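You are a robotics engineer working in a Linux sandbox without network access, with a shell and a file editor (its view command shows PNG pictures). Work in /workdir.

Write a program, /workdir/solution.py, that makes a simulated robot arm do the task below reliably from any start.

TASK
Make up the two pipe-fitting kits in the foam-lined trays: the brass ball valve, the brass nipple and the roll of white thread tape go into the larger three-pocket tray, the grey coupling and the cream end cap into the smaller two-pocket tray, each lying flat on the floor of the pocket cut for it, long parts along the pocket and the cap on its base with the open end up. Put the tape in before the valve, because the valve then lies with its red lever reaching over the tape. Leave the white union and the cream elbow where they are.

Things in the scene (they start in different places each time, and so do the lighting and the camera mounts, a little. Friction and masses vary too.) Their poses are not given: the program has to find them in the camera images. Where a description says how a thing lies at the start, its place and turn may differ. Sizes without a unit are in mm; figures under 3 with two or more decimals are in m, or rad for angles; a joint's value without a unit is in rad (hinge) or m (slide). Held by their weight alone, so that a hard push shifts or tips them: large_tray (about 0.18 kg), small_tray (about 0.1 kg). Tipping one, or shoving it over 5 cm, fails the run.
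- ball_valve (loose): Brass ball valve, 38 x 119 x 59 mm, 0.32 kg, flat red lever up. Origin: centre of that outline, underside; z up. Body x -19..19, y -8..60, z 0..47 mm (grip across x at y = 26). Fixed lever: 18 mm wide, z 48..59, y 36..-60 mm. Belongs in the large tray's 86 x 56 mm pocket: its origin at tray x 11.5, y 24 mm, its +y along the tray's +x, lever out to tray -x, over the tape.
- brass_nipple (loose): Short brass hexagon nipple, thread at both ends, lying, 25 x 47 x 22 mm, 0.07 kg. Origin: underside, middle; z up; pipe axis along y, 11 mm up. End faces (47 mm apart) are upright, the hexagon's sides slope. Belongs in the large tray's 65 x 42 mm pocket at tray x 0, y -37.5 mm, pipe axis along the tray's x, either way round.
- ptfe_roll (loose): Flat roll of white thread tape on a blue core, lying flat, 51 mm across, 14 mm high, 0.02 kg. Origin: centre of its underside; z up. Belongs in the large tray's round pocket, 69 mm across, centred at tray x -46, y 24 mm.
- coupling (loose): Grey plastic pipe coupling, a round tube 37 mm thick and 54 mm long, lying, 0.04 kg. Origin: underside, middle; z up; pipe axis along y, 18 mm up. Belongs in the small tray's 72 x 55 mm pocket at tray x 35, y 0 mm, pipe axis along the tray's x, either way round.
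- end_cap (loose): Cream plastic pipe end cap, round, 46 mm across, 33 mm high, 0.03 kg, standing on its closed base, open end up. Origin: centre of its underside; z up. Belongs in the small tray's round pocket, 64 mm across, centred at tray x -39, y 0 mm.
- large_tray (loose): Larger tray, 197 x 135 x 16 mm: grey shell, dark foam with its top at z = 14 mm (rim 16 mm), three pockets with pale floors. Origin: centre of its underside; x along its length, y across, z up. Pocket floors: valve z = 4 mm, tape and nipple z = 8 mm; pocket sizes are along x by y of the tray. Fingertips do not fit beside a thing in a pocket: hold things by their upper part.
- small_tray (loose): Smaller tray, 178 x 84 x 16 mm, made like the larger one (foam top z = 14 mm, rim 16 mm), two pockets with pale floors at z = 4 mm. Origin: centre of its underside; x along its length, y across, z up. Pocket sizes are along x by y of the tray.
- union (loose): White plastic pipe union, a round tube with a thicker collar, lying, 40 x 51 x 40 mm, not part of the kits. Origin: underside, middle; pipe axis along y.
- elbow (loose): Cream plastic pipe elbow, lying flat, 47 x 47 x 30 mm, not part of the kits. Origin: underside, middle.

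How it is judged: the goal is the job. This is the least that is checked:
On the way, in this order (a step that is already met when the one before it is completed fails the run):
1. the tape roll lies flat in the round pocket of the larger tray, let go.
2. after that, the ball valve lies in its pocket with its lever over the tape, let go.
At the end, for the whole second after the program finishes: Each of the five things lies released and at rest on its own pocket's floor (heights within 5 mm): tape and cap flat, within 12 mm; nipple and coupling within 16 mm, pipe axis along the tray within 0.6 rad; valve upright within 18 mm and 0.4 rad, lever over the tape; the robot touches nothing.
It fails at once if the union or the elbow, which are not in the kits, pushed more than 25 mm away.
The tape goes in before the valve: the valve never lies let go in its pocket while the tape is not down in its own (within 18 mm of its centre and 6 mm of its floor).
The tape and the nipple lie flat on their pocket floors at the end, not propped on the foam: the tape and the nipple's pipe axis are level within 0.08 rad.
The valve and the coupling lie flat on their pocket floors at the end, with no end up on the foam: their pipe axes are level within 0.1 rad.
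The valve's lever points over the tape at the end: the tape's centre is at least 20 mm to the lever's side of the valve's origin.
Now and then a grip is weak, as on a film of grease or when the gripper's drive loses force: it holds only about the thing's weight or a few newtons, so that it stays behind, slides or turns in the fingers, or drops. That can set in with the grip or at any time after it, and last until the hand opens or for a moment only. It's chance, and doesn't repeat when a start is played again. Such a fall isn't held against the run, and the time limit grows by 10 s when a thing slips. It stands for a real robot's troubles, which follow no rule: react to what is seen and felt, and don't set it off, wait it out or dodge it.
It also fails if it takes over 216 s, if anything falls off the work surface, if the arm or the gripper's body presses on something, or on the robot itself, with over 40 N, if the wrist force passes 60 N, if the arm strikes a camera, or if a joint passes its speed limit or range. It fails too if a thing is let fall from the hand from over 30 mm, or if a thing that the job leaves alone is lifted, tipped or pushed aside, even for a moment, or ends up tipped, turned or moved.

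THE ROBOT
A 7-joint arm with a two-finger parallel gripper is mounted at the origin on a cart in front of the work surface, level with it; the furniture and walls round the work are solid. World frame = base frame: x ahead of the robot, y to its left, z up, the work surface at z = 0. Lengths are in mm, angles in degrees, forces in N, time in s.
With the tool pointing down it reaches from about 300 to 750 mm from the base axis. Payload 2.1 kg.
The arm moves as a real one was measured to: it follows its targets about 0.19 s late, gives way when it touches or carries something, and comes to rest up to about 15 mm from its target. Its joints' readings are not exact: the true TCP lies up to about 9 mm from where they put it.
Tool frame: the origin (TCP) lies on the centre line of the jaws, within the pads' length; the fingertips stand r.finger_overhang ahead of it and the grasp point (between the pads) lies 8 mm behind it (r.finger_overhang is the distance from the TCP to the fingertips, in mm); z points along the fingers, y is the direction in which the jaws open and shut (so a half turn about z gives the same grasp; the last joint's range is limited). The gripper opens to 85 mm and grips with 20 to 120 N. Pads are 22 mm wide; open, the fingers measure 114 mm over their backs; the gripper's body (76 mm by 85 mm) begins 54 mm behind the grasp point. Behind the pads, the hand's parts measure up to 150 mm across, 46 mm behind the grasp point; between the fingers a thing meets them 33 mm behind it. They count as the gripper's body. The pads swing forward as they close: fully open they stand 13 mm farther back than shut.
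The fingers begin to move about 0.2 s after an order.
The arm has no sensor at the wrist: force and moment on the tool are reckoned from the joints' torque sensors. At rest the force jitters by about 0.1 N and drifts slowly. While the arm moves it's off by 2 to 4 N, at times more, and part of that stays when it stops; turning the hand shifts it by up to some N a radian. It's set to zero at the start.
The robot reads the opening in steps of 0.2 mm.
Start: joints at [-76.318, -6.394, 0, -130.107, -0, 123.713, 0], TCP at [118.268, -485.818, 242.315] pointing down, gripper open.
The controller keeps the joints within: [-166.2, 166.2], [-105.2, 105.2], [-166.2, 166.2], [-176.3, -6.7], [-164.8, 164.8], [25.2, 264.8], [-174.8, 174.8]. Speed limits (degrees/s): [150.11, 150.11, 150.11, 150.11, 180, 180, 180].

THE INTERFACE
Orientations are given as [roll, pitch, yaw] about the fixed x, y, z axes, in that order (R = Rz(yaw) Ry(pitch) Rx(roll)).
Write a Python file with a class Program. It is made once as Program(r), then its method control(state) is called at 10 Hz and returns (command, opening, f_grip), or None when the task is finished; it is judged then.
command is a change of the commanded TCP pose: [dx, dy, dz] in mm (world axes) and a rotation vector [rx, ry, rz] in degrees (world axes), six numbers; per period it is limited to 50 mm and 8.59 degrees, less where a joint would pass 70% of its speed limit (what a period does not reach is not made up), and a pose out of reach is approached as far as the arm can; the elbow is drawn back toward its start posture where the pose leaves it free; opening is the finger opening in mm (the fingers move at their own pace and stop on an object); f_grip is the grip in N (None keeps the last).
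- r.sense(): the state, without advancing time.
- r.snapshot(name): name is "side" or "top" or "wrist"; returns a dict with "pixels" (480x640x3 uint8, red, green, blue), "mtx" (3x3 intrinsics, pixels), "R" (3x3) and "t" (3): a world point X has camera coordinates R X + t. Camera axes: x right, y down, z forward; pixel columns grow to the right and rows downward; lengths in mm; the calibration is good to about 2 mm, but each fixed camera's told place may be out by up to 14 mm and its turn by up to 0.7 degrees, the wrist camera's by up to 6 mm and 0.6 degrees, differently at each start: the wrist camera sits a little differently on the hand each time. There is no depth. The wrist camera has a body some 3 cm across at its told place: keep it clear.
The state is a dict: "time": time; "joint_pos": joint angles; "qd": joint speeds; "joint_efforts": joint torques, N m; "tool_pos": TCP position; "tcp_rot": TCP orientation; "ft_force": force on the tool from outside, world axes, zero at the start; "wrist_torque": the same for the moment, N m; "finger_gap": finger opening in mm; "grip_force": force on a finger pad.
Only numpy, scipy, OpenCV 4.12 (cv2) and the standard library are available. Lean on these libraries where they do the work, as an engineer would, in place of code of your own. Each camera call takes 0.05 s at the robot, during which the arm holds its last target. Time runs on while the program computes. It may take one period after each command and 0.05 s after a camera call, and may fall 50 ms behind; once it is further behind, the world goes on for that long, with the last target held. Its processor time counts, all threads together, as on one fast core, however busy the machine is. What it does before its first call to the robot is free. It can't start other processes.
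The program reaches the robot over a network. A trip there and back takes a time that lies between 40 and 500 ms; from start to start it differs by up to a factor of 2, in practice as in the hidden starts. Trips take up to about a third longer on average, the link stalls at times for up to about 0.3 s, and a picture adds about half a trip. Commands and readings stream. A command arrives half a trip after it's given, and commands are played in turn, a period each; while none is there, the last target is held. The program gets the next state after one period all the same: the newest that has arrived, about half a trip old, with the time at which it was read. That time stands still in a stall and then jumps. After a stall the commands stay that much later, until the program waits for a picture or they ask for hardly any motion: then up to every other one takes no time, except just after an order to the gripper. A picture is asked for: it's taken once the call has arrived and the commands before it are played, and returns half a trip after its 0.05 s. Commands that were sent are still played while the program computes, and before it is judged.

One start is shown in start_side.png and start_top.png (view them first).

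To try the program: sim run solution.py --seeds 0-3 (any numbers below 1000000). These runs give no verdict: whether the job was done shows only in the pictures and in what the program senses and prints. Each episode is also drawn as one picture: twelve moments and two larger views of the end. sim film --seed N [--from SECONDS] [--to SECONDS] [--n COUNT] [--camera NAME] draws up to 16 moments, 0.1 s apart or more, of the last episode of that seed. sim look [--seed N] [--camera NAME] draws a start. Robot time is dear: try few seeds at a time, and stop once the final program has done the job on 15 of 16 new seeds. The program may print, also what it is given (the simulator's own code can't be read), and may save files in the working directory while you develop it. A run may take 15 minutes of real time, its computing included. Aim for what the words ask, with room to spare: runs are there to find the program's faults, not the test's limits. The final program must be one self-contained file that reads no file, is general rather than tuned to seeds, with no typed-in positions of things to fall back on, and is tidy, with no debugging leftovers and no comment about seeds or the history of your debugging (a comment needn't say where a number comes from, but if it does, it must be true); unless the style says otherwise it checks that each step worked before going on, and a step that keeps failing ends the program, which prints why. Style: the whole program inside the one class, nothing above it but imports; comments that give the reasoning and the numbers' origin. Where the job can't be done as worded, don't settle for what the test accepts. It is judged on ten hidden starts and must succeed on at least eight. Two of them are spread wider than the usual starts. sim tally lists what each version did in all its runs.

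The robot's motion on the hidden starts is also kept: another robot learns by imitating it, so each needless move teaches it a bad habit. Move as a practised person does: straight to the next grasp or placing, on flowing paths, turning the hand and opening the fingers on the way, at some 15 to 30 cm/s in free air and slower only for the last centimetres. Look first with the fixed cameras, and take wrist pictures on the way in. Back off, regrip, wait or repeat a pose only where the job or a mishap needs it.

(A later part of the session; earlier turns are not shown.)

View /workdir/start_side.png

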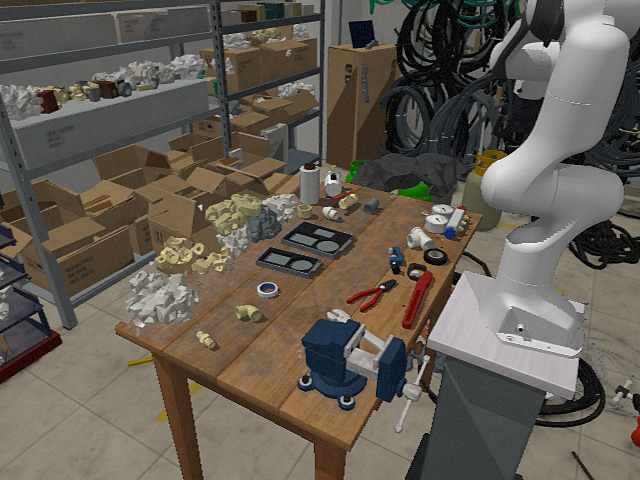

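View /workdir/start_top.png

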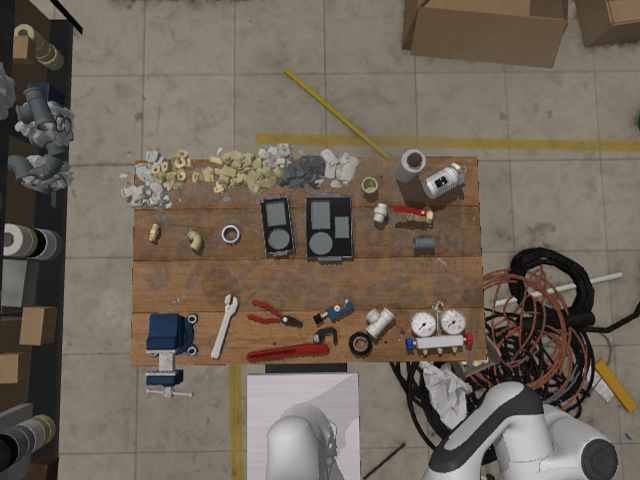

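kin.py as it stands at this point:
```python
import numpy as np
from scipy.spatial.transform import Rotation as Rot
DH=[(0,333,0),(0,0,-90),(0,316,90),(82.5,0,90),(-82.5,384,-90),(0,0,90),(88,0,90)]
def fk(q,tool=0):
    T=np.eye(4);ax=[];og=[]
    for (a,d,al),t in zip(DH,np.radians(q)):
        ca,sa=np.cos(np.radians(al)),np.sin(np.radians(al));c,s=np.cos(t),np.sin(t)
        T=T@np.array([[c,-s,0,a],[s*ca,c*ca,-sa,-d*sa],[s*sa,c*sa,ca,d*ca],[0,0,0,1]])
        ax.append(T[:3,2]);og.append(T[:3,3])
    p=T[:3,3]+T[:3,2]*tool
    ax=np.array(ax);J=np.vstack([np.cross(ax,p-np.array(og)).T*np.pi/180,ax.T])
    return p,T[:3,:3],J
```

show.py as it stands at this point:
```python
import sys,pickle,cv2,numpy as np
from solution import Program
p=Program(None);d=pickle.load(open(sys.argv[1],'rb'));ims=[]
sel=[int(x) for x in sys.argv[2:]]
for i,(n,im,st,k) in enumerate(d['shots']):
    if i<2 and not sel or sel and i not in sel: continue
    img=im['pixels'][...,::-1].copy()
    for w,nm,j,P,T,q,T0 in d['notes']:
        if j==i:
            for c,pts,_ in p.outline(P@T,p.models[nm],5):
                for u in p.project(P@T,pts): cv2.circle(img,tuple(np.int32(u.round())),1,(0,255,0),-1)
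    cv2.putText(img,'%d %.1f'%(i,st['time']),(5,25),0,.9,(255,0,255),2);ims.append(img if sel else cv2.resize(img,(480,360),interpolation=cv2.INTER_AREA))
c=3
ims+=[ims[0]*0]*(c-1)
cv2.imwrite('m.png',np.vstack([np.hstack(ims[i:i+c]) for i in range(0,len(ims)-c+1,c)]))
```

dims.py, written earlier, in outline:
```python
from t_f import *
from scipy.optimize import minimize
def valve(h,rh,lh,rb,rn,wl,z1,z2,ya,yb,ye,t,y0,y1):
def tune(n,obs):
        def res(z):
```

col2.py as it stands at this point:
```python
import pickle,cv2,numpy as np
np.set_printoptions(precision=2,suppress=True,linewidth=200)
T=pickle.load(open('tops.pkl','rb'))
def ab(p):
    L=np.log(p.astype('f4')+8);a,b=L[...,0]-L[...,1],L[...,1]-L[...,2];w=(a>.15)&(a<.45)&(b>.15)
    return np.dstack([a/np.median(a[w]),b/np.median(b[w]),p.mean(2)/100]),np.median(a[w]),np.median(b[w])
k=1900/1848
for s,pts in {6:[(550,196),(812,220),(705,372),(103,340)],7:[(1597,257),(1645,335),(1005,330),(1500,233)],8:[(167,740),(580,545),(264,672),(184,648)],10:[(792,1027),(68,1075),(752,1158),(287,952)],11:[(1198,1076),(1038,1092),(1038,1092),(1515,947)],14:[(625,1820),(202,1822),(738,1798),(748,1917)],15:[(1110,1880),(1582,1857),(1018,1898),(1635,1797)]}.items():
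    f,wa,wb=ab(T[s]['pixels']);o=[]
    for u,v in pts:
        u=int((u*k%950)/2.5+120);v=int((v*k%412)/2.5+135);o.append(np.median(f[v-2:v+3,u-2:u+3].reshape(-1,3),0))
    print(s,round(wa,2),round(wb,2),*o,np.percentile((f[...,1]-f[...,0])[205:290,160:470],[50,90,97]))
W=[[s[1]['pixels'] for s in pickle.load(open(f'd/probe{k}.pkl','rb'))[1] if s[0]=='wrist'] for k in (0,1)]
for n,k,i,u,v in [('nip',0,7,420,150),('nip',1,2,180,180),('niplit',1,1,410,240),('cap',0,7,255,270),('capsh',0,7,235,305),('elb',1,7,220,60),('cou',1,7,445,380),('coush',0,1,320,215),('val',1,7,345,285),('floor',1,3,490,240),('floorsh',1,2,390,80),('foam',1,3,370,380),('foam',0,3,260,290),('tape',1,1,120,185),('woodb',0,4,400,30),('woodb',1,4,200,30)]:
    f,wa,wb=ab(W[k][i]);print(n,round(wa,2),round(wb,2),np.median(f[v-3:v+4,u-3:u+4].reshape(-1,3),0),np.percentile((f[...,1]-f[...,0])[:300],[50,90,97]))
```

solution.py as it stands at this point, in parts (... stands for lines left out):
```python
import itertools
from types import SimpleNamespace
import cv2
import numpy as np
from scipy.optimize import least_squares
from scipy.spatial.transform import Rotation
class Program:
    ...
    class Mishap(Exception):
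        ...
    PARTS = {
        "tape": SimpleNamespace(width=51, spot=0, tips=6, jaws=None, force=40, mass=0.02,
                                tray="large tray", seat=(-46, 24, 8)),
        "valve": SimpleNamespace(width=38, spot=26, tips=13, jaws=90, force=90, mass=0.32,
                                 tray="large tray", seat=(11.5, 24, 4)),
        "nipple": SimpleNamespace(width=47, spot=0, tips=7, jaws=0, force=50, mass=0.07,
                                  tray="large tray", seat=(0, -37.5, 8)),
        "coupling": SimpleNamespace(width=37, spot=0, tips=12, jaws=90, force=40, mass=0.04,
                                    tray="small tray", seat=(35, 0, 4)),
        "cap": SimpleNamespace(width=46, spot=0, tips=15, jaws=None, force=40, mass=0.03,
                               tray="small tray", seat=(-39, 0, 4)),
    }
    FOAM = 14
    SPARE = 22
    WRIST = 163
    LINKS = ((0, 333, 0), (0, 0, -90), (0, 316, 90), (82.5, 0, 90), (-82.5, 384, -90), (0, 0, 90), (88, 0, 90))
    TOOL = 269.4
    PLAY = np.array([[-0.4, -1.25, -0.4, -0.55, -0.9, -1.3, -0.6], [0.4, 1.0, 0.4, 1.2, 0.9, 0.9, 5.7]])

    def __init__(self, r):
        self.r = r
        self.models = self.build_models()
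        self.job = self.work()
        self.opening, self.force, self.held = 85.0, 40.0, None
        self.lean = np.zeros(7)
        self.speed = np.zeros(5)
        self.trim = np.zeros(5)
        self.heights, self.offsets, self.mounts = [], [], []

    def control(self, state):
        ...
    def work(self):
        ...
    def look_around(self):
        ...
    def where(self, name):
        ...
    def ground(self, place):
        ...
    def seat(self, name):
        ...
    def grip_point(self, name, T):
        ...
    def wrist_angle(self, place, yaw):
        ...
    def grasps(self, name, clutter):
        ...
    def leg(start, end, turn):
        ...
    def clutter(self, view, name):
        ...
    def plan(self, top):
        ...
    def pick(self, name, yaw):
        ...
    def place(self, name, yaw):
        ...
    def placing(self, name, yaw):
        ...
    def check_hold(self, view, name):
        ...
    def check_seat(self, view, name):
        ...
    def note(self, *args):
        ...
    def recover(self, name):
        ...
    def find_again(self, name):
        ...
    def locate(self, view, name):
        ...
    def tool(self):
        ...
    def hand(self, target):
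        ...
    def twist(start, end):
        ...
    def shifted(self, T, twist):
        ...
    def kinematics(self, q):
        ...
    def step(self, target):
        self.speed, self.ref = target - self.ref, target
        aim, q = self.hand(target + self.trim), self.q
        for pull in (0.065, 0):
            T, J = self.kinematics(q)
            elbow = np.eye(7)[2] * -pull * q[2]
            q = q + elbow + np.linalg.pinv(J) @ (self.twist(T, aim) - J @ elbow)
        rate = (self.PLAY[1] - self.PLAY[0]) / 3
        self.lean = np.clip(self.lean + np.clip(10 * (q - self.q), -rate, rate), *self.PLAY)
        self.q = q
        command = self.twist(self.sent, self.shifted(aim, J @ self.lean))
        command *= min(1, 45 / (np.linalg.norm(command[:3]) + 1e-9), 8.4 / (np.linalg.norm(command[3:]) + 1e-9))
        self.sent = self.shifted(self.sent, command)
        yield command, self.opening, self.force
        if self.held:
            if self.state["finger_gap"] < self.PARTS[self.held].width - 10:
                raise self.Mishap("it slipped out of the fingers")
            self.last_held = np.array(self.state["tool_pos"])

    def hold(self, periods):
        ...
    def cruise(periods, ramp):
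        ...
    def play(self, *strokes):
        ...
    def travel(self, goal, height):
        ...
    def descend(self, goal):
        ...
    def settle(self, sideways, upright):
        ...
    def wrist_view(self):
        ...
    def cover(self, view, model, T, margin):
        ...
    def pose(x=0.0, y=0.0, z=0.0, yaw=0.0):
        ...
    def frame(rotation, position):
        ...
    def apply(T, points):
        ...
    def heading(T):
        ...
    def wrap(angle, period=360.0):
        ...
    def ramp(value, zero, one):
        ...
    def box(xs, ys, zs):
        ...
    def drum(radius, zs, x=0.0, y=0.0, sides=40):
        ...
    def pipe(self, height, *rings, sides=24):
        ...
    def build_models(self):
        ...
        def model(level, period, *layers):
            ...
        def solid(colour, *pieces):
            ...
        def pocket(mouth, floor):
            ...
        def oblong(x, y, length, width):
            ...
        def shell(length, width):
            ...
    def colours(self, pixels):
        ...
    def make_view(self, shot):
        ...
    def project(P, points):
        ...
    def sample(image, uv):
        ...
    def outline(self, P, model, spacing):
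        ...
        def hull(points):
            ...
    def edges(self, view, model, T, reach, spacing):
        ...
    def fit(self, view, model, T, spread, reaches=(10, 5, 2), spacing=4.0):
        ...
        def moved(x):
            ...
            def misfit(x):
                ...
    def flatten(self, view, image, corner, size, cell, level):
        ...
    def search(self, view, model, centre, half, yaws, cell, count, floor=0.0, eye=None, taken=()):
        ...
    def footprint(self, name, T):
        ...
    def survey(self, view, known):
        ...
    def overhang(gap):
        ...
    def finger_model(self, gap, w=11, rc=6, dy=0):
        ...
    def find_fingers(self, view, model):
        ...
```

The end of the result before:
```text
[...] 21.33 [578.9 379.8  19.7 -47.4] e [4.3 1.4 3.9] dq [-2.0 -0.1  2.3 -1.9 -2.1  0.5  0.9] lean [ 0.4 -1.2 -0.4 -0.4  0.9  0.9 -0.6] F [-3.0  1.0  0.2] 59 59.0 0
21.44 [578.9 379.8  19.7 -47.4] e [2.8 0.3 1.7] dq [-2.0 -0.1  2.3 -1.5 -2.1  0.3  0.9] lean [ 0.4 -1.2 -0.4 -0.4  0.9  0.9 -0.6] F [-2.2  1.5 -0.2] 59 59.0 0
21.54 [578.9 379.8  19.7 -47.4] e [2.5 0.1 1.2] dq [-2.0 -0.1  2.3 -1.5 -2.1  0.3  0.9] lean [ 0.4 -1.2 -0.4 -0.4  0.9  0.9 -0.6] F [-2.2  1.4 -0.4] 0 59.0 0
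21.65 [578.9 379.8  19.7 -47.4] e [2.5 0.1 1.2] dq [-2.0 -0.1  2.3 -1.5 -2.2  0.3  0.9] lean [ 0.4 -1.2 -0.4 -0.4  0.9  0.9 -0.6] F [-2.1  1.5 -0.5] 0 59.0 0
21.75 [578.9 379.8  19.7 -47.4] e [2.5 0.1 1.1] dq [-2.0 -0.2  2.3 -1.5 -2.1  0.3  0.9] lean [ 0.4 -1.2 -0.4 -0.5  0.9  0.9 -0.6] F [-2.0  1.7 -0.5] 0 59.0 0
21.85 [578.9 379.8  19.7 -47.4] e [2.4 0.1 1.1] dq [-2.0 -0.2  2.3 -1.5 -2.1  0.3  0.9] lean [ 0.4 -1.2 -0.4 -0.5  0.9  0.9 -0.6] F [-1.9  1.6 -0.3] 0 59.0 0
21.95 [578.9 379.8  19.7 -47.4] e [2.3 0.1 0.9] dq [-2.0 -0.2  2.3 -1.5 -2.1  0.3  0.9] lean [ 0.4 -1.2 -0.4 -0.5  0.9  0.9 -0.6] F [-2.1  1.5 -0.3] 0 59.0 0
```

```bash
cd /workdir; cat > ident.py <<'E'
import pickle,sys,numpy as np
from kin import *
from scipy.optimize import least_squares
np.set_printoptions(precision=3,suppress=True,linewidth=200)
def mass(q):
    T=np.eye(4);fr=[]
    for (a,d,al),t in zip(DH,np.radians(q)):
        ca,sa=np.cos(np.radians(al)),np.sin(np.radians(al));c,s=np.cos(t),np.sin(t)
        T=T@np.array([[c,-s,0,a],[s*ca,c*ca,-sa,-d*sa],[s*sa,c*sa,ca,d*ca],[0,0,0,1]]);fr.append(T)
    fr=np.array(fr);M=np.zeros((7,7))
    for i,(m,c,I) in enumerate(zip([2.9,2.9,2.2,2.2,2.3,1.8,1.7],[(0,0,-40),(0,-70,20),(40,20,-40),(-40,50,20),(0,30,-100),(60,-10,-10),(0,0,130)],[.02,.02,.015,.015,.02,.004,.005])):
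        p=fr[i,:3,:3]@c+fr[i,:3,3];ax=fr[:,:3,2]*(np.arange(7)<=i)[:,None];Jv=np.cross(ax,p-fr[:,:3,3]).T/1e3
        M+=m*Jv.T@Jv+I*ax@ax.T
    return M
def load(f):
    d=pickle.load(open(f,'rb'))
    if isinstance(d,dict):
        L=[(st,s[:3,3],s[:3,:3],h) for st,s,_,_,_,_,h in d['log']];cuts=sorted({s[3] for s in d['shots']})
    else:
        L=[(st,p,Rot.from_rotvec(rv).as_matrix(),None) for st,p,rv,_ in d[0]];cuts=[0]+[i for i in range(2,len(L)) if L[i][0]['time']-L[i-1][0]['time']>.5]
    return L,[c for c in cuts if c<len(L)]+[len(L)]
def targets(L,k):
    q=L[0][0]['joint_pos'].copy();out=[]
    for st,p,Rd,_ in L:
        for it in range(3):
            P,R,J=fk(q,269.4);e=np.r_[p-P,Rot.from_matrix(Rd@R.T).as_rotvec(degrees=True)];Ji=np.linalg.pinv(J)
            el=np.eye(7)[2]*-k*q[2]*(it==0);q=q+el+Ji@(e-J@el)
        out.append(q)
    return np.array(out)
if __name__=='__main__':
  for f in sys.argv[1:]:
    L,cuts=load(f);Q=np.array([l[0]['joint_pos'] for l in L])
    for k in (.055,.06,.065,.07,.075):
        qd=targets(L,k);print(k,np.array([(qd[c-1]-Q[c+2])[2] for c in cuts[1:-1] if c+2<len(L)]).round(1))
    for a,b in zip(cuts,cuts[1:]):
        t=np.array([l[0]['time'] for l in L[a:b]])-.1*np.arange(b-a);print(a,b,np.percentile(t-np.median(t),[0,25,75,100]),np.median(t[:8])-np.median(t[-8:]))
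E
python3 ident.py d/run2187942.pkl d/probe1.pkl
```

```text
0.055 [ 1.1  4.   3.3  5.1  4.   1.1 -0.4 -1.5 -0.7 -0.6 -0.4  1.5  2.6  1.3  0.2]
0.06 [ 0.7  3.3  2.7  4.3  3.2  0.9 -0.4 -1.4 -0.6 -0.4 -0.4  1.2  2.1  1.   0.1]
0.065 [ 0.3  2.7  2.2  3.6  2.7  0.8 -0.4 -1.2 -0.6 -0.2 -0.3  1.   1.7  0.8  0.1]
0.07 [-0.1  2.2  1.7  2.9  2.2  0.7 -0.4 -1.  -0.5 -0.1 -0.4  0.7  1.4  0.6  0.1]
0.075 [-0.5  1.7  1.2  2.3  1.9  0.7 -0.3 -0.9 -0.4  0.1 -0.4  0.4  1.   0.4  0.2]
0 20 [-1.625 -0.008  0.008  0.008] -0.004149999999999876
20 92 [-0.767 -0.008  0.008  0.008] -0.00414999999999921
92 113 [-0.758 -0.008  0.008  0.008] -0.008349999999998303
113 135 [-0.671 -0.013  0.004  0.012] -0.00414999999999921
135 204 [-0.717 -0.008  0.008  0.008] 0.0
204 244 [-0.767 -0.008  0.     0.008] 3.552713678800501e-15
244 259 [-0.817 -0.     0.     0.008] -3.552713678800501e-15
259 299 [-0.7   -0.008  0.002  0.008] 0.00829999999999842
299 339 [-0.692 -0.002  0.008  0.008] 7.105427357601002e-15
339 357 [-0.683 -0.006  0.008  0.008] 0.00829999999999842
357 432 [-0.783 -0.008  0.     0.008] 0.0
432 479 [-0.825 -0.008  0.008  0.008] 0.0
479 496 [-0.692 -0.008  0.008  0.017] 0.004149999999995657
496 566 [-0.692 -0.008  0.     0.008] 7.105427357601002e-15
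566 587 [-0.892 -0.     0.008  0.008] 1.4210854715202004e-14
587 599 [-0.683 -0.002  0.002  0.008] 0.0
0.055 [ 0.9  1.7  1.8  1.2 -0.1  1.4]
0.06 [ 0.3  0.9  0.9  0.4 -0.4  0.7]
0.065 [-0.2  0.3  0.1 -0.2 -0.7  0.1]
0.07 [-0.8 -0.3 -0.6 -0.7 -0.9 -0.5]
0.075 [-1.3 -0.9 -1.2 -1.2 -1.1 -1. ]
0 39 [-1.833 -0.     0.008  0.008] -2.220446049250313e-16
39 62 [-0.017 -0.004  0.008  0.008] -0.008300000000000196
62 85 [-0.025 -0.004  0.008  0.008] 0.00414999999999921
85 113 [-0.017 -0.     0.008  0.008] -0.00414999999999921
113 156 [-0.025 -0.008  0.008  0.008] -0.012450000000001182
156 189 [-0.025 -0.008  0.008  0.008] -0.00420000000000087
189 206 [-0.025  0.     0.008  0.008] 0.0
```

```bash
cd /workdir; cat > ns.py <<'E'
from ident import *
D=[load(f) for f in ('d/run2187942.pkl','d/probe1.pkl')]
q0=np.array([-76.318, -6.394, 0, -130.107, -0, 123.713, 0])
def tg(L,x):
    q=L[0][0]['joint_pos'].copy();out=[]
    for st,p,Rd,_ in L:
        for it in range(2):
            P,R,J=fk(q,269.4);e=np.r_[p-P,Rot.from_matrix(Rd@R.T).as_rotvec(degrees=True)];Ji=np.linalg.pinv(J)
            el=(q0-q)*x[:7]*(it==0);q=q+el+Ji@(e-J@el)
        out.append(q)
    return np.array(out)
def res(x):
    r=[]
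    for L,cuts in D:
        Q=np.array([l[0]['joint_pos'] for l in L]);qd=tg(L,x)
        r+=[(qd[c-1]-Q[c+3])[2] for c in cuts[1:-1] if c+3<len(L)]
    return np.array(r)
for m in ([2],[2,4],[0,2,4],[1,2,3,4,5],[0,1,2,3,4,5,6]):
    def f(y):
        x=np.zeros(7);x[m]=y;return res(x)
    s=least_squares(f,[.07*(i==2)+.001 for i in m],diff_step=1e-2,max_nfev=8,x_scale=.01);print(m,s.x,s.fun.round(1))
E
OMP_NUM_THREADS=1 python3 ns.py
```

```text
[2] [0.076] [-0.6  1.6  1.1  2.2  1.8  0.7 -0.3 -0.8 -0.4  0.1 -0.4  0.4  1.   0.4  0.2 -1.4 -1.  -1.4 -1.3 -1.1 -1.1]
[2, 4] [0.062 0.07 ] [ 0.   0.3 -0.4  0.5  0.6  0.8 -0.1 -0.2 -0.4  0.2 -0.2 -0.6  0.3  0.1  0.9 -0.2  0.1  0.2  0.  -0.6 -0.2]
[0, 2, 4] [-0.     0.061  0.07 ] [ 0.1  0.3 -0.4  0.4  0.5  0.7 -0.2 -0.4 -0.5  0.1 -0.3 -0.6  0.2  0.   0.8 -0.1  0.2  0.3  0.  -0.7 -0.2]
[1, 2, 3, 4, 5] [ 0.163  0.059 -0.242  0.008  0.01 ] [ 0.1  0.6 -0.2  0.2  0.3  0.7 -0.2 -0.  -0.2  0.3 -0.  -0.4  0.3  0.1  0.9 -0.2 -0.   0.3  0.2 -0.5 -0.4]
[0, 1, 2, 3, 4, 5, 6] [-0.     0.138  0.059 -0.401  0.032  0.144  0.001] [ 0.1  0.3 -0.4  0.1  0.1  0.6 -0.3 -0.2 -0.2  0.3  0.1 -0.2  0.5 -0.1  0.3 -0.2  0.1  0.4  0.2 -0.6 -0.6]
```

```bash
cd /workdir; sed -i 's/el=np.eye(7)\[2\]\*-k\*q\[2\]\*(it==0)/el=np.array([0,0,1,0,1,0,0])*-k*q*(it==0)/' ident.py; cat > fitarm.py <<'E'
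from ident import *
dt=.025
segs=[]
MASS=dict(tape=.02,valve=.32,nipple=.07,coupling=.04,cap=.03)
for f in sys.argv[1:]:
    L,cuts=load(f);qd=np.radians(targets(L,.063));t=np.array([l[0]['time'] for l in L]);Q=np.radians([l[0]['joint_pos'] for l in L]);V=np.radians([l[0]['qd'] for l in L])
    tk=np.zeros(len(L))
    for a,b in zip(cuts,cuts[1:]): tk[a:b]=np.median(t[a:b]-.1*np.arange(b-a))+.1*np.arange(b-a)
    # windows of 3 s
    for a in range(2,len(L)-25,22):
        ts=t[a]+dt*np.arange(120);qm=np.array([np.interp(ts,t,Q[:,j]) for j in range(7)]).T
        J=np.array([fk(np.degrees(q),269.4)[2] for q in qm[::4]]).repeat(4,0);J[:,:3]*=180/np.pi/1e3
        M=np.array([mass(np.degrees(q)) for q in qm[::8]]).repeat(8,0)
        idx=np.where((t>t[a])&(t<ts[-1]))[0];w=np.zeros(120);obs=np.zeros((120,7))
        for i in idx:
            k=int(round((t[i]-t[a])/dt));w[k]=1;obs[k]=Q[i]+V[i]*(ts[k]-t[i])
        kk=np.clip(np.searchsorted(tk,ts-.75),0,len(L)-1)
        m=np.array([MASS.get(L[k][3],0) for k in kk]);w*=np.array([not(L[k][3] and L[k][1][2]<45) for k in kk]).cumprod()
        if w.sum()>8: segs.append(dict(file=sys.argv.index(f)-1,ts=ts,J=J,M=M,w=w,obs=obs,q0=Q[a],v0=V[a],tk=tk,qd=qd,m=m))
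nf=len(sys.argv)-1;print(len(segs))
A=lambda k:np.array([s[k] for s in segs]);J,M,W,OBS,Q0,V0,MM=[A(k) for k in('J','M','w','obs','q0','v0','m')]
JJ=[np.einsum('stia,stib->stab',J[:,:,a:a+3],J[:,:,a:a+3]) for a in(0,3)]
def unpack(x):
    return dict(Kq=np.exp(x[:7]),Kx=np.exp(x[7:9]),Dq=np.exp(x[9:16]),Dx=np.exp(x[16:18]),f=np.exp(x[18:25]),b=x[25:32],ms=np.exp(x[32]),arm=np.exp(x[33]),lag=x[34:])
x0=np.r_[np.log([40,30,50,25,35,25,10,750,15,4,6,5,5,3,2,1,37,2,.8,1,.8,1,.7,.6,.7]),np.zeros(7),0,np.log(.1),[.45]*nf]
def sim(x):
    p=unpack(x);q=Q0.copy();v=V0.copy();out=[]
    QD=np.array([[np.interp(s['ts']-p['lag'][s['file']],np.c_[s['tk'][1:],s['tk'][1:]+.09].ravel(),np.c_[s['qd'][:-1,j],s['qd'][1:,j]].ravel()) for j in range(7)] for s in segs])
    K=np.diag(p['Kq'])+p['Kx'][0]*JJ[0]+p['Kx'][1]*JJ[1];D=np.diag(p['Dq'])+p['Dx'][0]*JJ[0]+p['Dx'][1]*JJ[1];Mi=M*p['ms']+np.eye(7)*p['arm']
    H=Mi/dt+D+K*dt
    for k in range(120):
        out.append(q.copy())
        g=np.einsum('sab,sb->sa',Mi[:,k],v)/dt+np.einsum('sab,sb->sa',K[:,k],QD[:,:,k]-q)+p['b']-J[:,k,2]*MM[:,k,None]*9.81
        h=H[:,k]
        for it in range(8):
            for j in range(7):
                r=g[:,j]-(h[:,j]*v).sum(1)+h[:,j,j]*v[:,j];v[:,j]=np.sign(r)*np.maximum(np.abs(r)-p['f'][j],0)/h[:,j,j]
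        q=q+v*dt
    return np.array(out).transpose(1,0,2)
def err(x):
    e=(sim(x)-OBS)[W>0];c=np.einsum('nij,nj->ni',J[W>0],e);return np.c_[c[:,:3]*1e3,np.degrees(e)]
def res(x): return np.r_[(err(x)*([1]*3+[3]*6+[1])).ravel(),(x-x0)*2]
import os
xs=x0.copy()
if os.path.exists('arm.npy'): xs[:34]=np.load('arm.npy')[:34]
s=least_squares(res,xs,lambda x:(lambda r:np.array([(res(x+.01*d)-r)/.01 for d in np.eye(len(x))]).T)(res(x)),loss='soft_l1',max_nfev=22)
np.save('arm.npy',s.x)
for k,v in unpack(s.x).items():print(k,v)
e=err(s.x);print('rms',e.std(0),'med',np.median(np.abs(e),0))
E
time OMP_NUM_THREADS=1 python3 fitarm.py d/run2187942.pkl d/probe1.pkl d/probe0.pkl
```

```text
34
Kq [ 85.597  44.425 208.077  20.473 146.548  43.948  82.315]
Kx [176.975   3.387]
Dq [12.847  7.964 25.789  5.723 12.275  5.227 13.092]
Dx [10.358  0.516]
f [0.682 1.053 1.265 0.587 2.915 1.118 1.288]
b [ 0.338  0.684 -1.094 -0.287  0.305  0.205 -0.488]
ms 0.6914779799085904
arm 0.3429382184681469
lag [0.475 0.469 0.426]
rms [0.77  2.627 0.608 0.394 0.1   0.286 0.145 0.141 0.117 2.208] med [0.36  0.452 0.25  0.168 0.034 0.152 0.056 0.055 0.053 0.417]

real	1m8.695s
user	1m7.158s
sys	0m1.464s
```

```bash
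cd /workdir; sed -i 's/for a in range(2,len(L)-25,22):/for a in range(2,(112 if "probe" in f else len(L))-25,14):/' fitarm.py; rm arm.npy; time OMP_NUM_THREADS=1 python3 fitarm.py d/run2187942.pkl d/probe1.pkl
```

```bash
cd /workdir; python3 show.py d/run2187942.pkl 14 15 16
```

View /workdir/m.png

```text
33
Kq [111.597  63.978 238.828  30.211 197.656  75.663  64.565]
Kx [293.61    2.255]
Dq [18.308 11.925 34.544  8.748 22.1    9.023  9.07 ]
Dx [21.66   0.874]
f [0.804 1.571 1.276 0.903 3.932 1.837 1.135]
b [ 0.415  1.058 -1.328 -0.49   0.443  0.325 -0.047]
ms 1.0996906332080338
arm 0.5800505227245453
lag [0.472 0.46 ]
rms [1.29  3.578 0.749 0.428 0.121 0.309 0.151 0.156 0.155 0.416] med [0.51  0.623 0.339 0.153 0.047 0.163 0.073 0.079 0.101 0.16 ]

real	1m12.576s
user	1m11.125s
sys	0m1.306s
```

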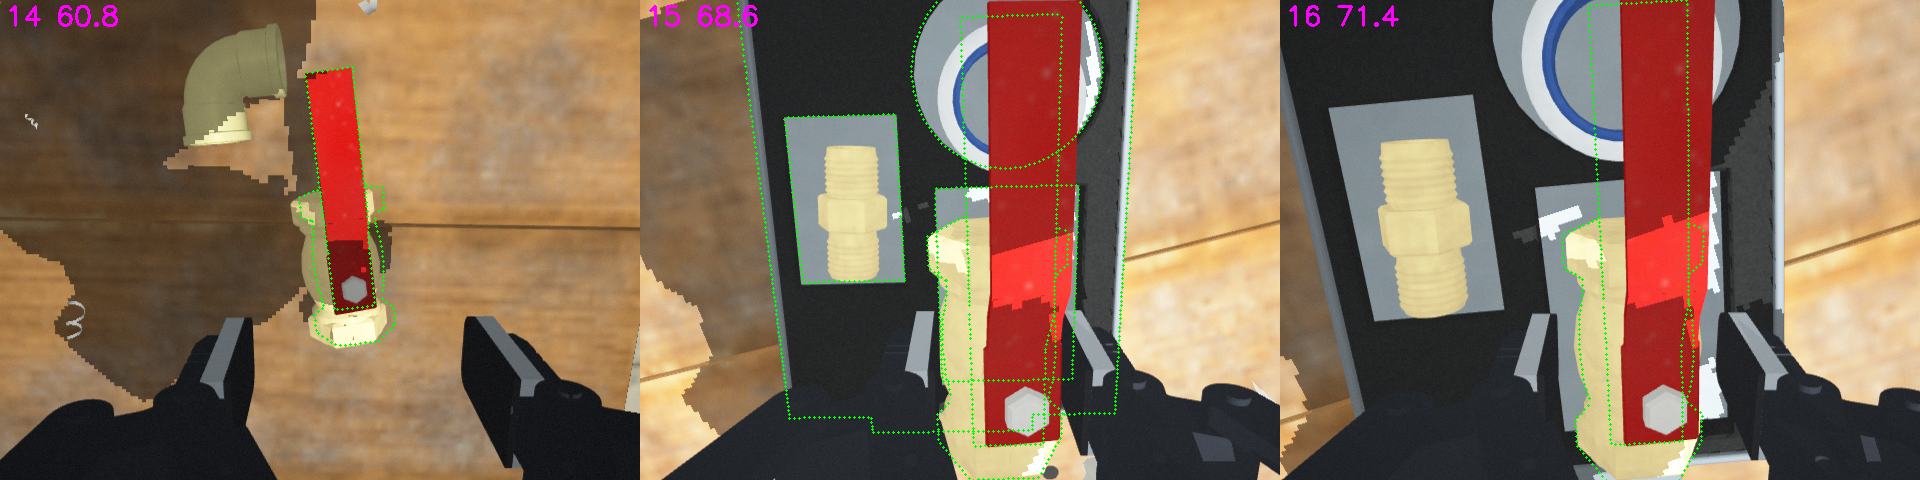

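```bash
cd /workdir; cat > dims2.py <<'E'
import dims,pickle
from dims import *
import solution
P=solution.Program(None)
def valve(h,rh,lh,rb,rn,wl,z1,z2,ya,yb,ye,t,y0,y1,xo,roll):
    m=dims.valve(h,rh,lh,rb,rn,wl,z1,z2,ya,yb,ye,t,y0,y1);R=Rotation.from_euler('y',roll,degrees=True).as_matrix()
    m.layers[0].pieces=[(q-[0,0,h])@R.T+[0,0,h] for q in m.layers[0].pieces];m.layers[1].pieces=[q+[xo,0,0] for q in m.layers[1].pieces];return m
for xo in (-3,3):
  D['valve']=(valve,[17,19,9.5,17,14.5,8.8,46,54,10,-4,36,3.5,-8,59.5,xo,0]);obs=[]
  tops=[pickle.load(open(f'd/probe{k}.pkl','rb'))[1][0][1] for k in (0,1)]
  for k,T0 in ((0,p.pose(541,420,-1.7,76)),(1,p.pose(477,322,-1.7,-84))):
    v=p.make_view(S[k][6][1]);v.P=Ph;F,q=p.find_fingers(v,p.finger_model(85.08))
    for i in (6,7):
        _,im,a,b=S[k][i];v=p.make_view(im);tool=np.linalg.inv(p.frame(im['R'],im['t']))@mount
        v.P=Ph@F;P.cover(v,p.finger_model(85),np.eye(4),2);v.P=v.P@np.linalg.inv(tool);obs.append((v,T0))
  d=pickle.load(open('d/run2187942.pkl','rb'))
  for w,n,j,PP,T,q,T0 in d['notes']:
    if n=='valve' and w[:4] in('find',):
        v=p.make_view(d['shots'][j][1]);v.P=PP;obs.append((v,T))
  tune('valve',obs)
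E
OMP_NUM_THREADS=1 python3 dims2.py
python3 - <<'E'
s=open('solution.py').read()
i=s.index("    PLAY =");j=s.index("    def __init__")
s=s[:i]+'''    SPRING = np.array([111.6, 64.0, 238.8, 30.2, 197.7, 75.7, 64.6]), np.repeat([293.6, 2.3], 3)
    DAMPER = np.array([18.3, 11.9, 34.5, 8.7, 22.1, 9.0, 9.1]), np.repeat([21.7, 0.9], 3)
    FRICTION = np.array([0.80, 1.57, 1.28, 0.90, 3.93, 1.84, 1.14])
    BIAS = np.array([0.42, 1.06, -1.33, -0.49, 0.44, 0.33, -0.05])
    LAG, GAIN, RATE, SHARE = 0.15, 20, 0.7, 0.95

'''+s[j:]
i=s.index("        for pull in (0.065");j=s.index("        command *=")
s=s[:i]+'''        for pull in (0.063, 0):
            T, J = self.kinematics(q)
            elbow = -pull * q * [0, 0, 1, 0, 1, 0, 0]
            q = q + elbow + np.linalg.pinv(J) @ (self.twist(T, aim) - J @ elbow)
        change, self.q = q - self.q, q
        self.lean = np.clip(self.lean + np.clip(self.GAIN * change, -self.RATE, self.RATE), -1, 1)
        S = J * np.repeat([np.degrees(0.001), 1], 3)[:, None]
        spring, damper = (np.diag(joints) + S.T * tool @ S for joints, tool in (self.SPRING, self.DAMPER))
        torque = self.SHARE * self.FRICTION * self.lean - self.BIAS + damper @ np.radians(change) * 10
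        if self.held and target[2] > 40:
            torque += S[2] * 9.81 * self.PARTS[self.held].mass
        extra = np.degrees(np.linalg.solve(spring, torque)) - self.LAG * change * 10
        command = self.twist(self.sent, self.shifted(aim, J @ extra))
'''+s[j:]
open('solution.py','w').write(s)
E
cat > offl.py <<'E'
from ident import *
import solution,itertools
x=np.load('arm.npy')
def run(kw,noise,seed):
    rg=np.random.default_rng(seed);y=x.copy();y[:25]+=rg.normal(0,noise,25)
    Kq,Kx,Dq,Dx,f,b=np.exp(y[:7]),np.exp(y[7:9]).repeat(3),np.exp(y[9:16]),np.exp(y[16:18]).repeat(3),np.exp(y[18:25]),y[25:32]
    p=solution.Program(None);p.__dict__.update(kw)
    qd=np.array([-76.318,-6.394,0,-130.107,0,123.713,0]);q=np.radians(qd);v=np.zeros(7);p.q=qd.copy();p.sent=p.kinematics(qd)[0];p.ref=np.r_[p.sent[:3,3],p.heading(p.sent),0]
    cur=qd.copy();tr=[];jit=[]
    def adv(q0,q1):
        nonlocal q,v
        J=fk(np.degrees(q),269.4)[2];J[:3]*=180/np.pi/1e3;K=np.diag(Kq)+J.T*Kx@J;D=np.diag(Dq)+J.T*Dx@J;M=mass(np.degrees(q))*np.exp(x[32])+np.eye(7)*np.exp(x[33]);dt=.025;H=M/dt+D+K*dt
        for k in range(4):
            g=M@v/dt+K@(np.radians(q0+(q1-q0)*k/4)-q)+b
            for it in range(6):
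                for j in range(7):
                    r=g[j]-H[j]@v+H[j,j]*v[j];v[j]=np.sign(r)*max(abs(r)-f[j],0)/H[j,j]
            q=q+v*dt
        tr.append(fk(np.degrees(q),269.4)[0])
    def go(g):
        nonlocal qd
        for c in g:
            o=qd
            for it in range(2):
                T,J=p.kinematics(qd);el=-.063*qd*[0,0,1,0,1,0,0]*(it==0);qd=qd+el+np.linalg.pinv(J)@(p.twist(T,p.sent)-J@el)
            adv(o,qd)
    out=[];rg=np.random.default_rng(seed)
    for i in range(8):
        g=np.r_[rg.uniform(430,650),rg.uniform(-400,400)*(1 if i%2==0 else .4),105 if i%2==0 else 75,rg.uniform(-100,100),0]
        go(p.travel(g,g[2]));[adv(qd,qd) for _ in range(6)]
        g=g+np.r_[rg.normal(0,3,2),20-g[2],rg.normal(0,2),0];n=len(tr);go(p.descend(g));e=[]
        for h in (2,2,4): go(p.hold(h));e+=[np.hypot(*(tr[-1]-g[:3])[:2]),tr[-1][2]-g[2]]
        t=np.array(tr[n:])-g[:3];out.append(e+[np.hypot(*t[t[:,2]<25,:2].T).max(),t[:,2].min()])
    return out
if __name__=='__main__':
  for kw in [{},dict(SHARE=0),dict(LAG=.1),dict(LAG=.2),dict(GAIN=6),dict(GAIN=60),dict(RATE=2),dict(SHARE=.8)]:
    o=np.array(sum((run(kw,.05,s) for s in range(4)),[]));print(kw,'\n rms',np.sqrt((o**2).mean(0)).round(1),'max',np.abs(o).max(0).round(1),'mean',o.mean(0).round(1))
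E
OMP_NUM_THREADS=1 python3 offl.py
```

```text
valve [17.13 18.93 11.51 18.51 14.01  8.23 48.05 54.37 10.82 -6.34 35.98  3.83 -7.48 59.73 -4.24 -6.29] 0.34107272702624286
    [541.05 420.57  -1.7 ] -2.8
    [538.82 421.61  -1.7 ] -1.3
    [479.5  317.29  -1.7 ] -1.7
    [477.7  318.57  -1.7 ] -1.7
    [477.7  318.9   -1.63] -1.7
valve [17.26 18.93 11.09 18.51 13.98  8.24 48.17 54.5  10.68 -5.85 35.94  3.76 -7.48 59.69 -4.22 -6.24] 0.3331238612998037
    [540.83 420.45  -1.7 ] -2.7
    [538.51 421.46  -1.7 ] -1.3
    [479.54 317.3   -1.7 ] -1.7
    [477.73 318.57  -1.7 ] -1.7
    [477.71 318.88  -1.63] -1.8
{} 
 rms [1.7 2.1 0.9 1.5 0.6 1.2 2.1 2.1] max [2.3 3.  1.9 2.  1.6 1.9 2.5 3.1] mean [ 1.7 -2.1  0.8 -1.5  0.5 -1.1  2.1 -2.1]
{'SHARE': 0} 
 rms [6.1 2.5 5.1 2.9 4.8 2.9 6.4 2.4] max [8.2 3.1 6.9 3.4 6.2 3.8 8.7 3. ] mean [5.6 2.5 4.8 2.8 4.6 2.7 5.8 2.3]
{'LAG': 0.1} 
 rms [1.3 2.6 0.6 1.9 0.5 1.7 1.9 2.8] max [2.  3.4 1.5 2.5 1.1 2.4 2.3 3.7] mean [ 1.2 -2.5  0.5 -1.9  0.5 -1.4  1.9 -2.7]
{'LAG': 0.2} 
 rms [2.  1.9 1.1 1.5 0.8 1.1 2.2 2. ] max [2.7 3.5 2.2 2.1 2.1 2.  2.7 3.5] mean [ 2.  -1.8  1.  -1.4  0.7 -1.   2.2 -1.9]
{'GAIN': 6} 
 rms [1.7 2.2 0.6 1.6 0.5 1.6 2.1 2.3] max [2.7 3.  2.  2.3 1.3 3.1 3.1 3.1] mean [ 1.7 -2.2  0.5 -1.5  0.4 -1.5  2.1 -2.3]
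{'GAIN': 60} 
 rms [1.8 2.  1.2 1.4 0.9 0.9 2.1 2. ] max [2.4 3.  2.3 1.9 2.1 1.6 2.7 3.1] mean [ 1.8 -1.9  1.1 -1.4  0.7 -0.7  2.1 -1.9]
{'RATE': 2} 
 rms [1.7 2.1 0.9 1.5 0.6 1.2 2.1 2.1] max [2.3 3.  1.9 1.9 1.6 2.  2.5 3.1] mean [ 1.7 -2.   0.8 -1.4  0.5 -1.1  2.1 -2. ]
{'SHARE': 0.8} 
 rms [2.5 1.4 1.6 0.9 1.4 0.8 2.8 1.5] max [3.3 2.5 2.7 1.4 2.9 1.6 3.4 2.5] mean [ 2.5 -1.4  1.5 -0.9  1.3 -0.8  2.8 -1.4]
```

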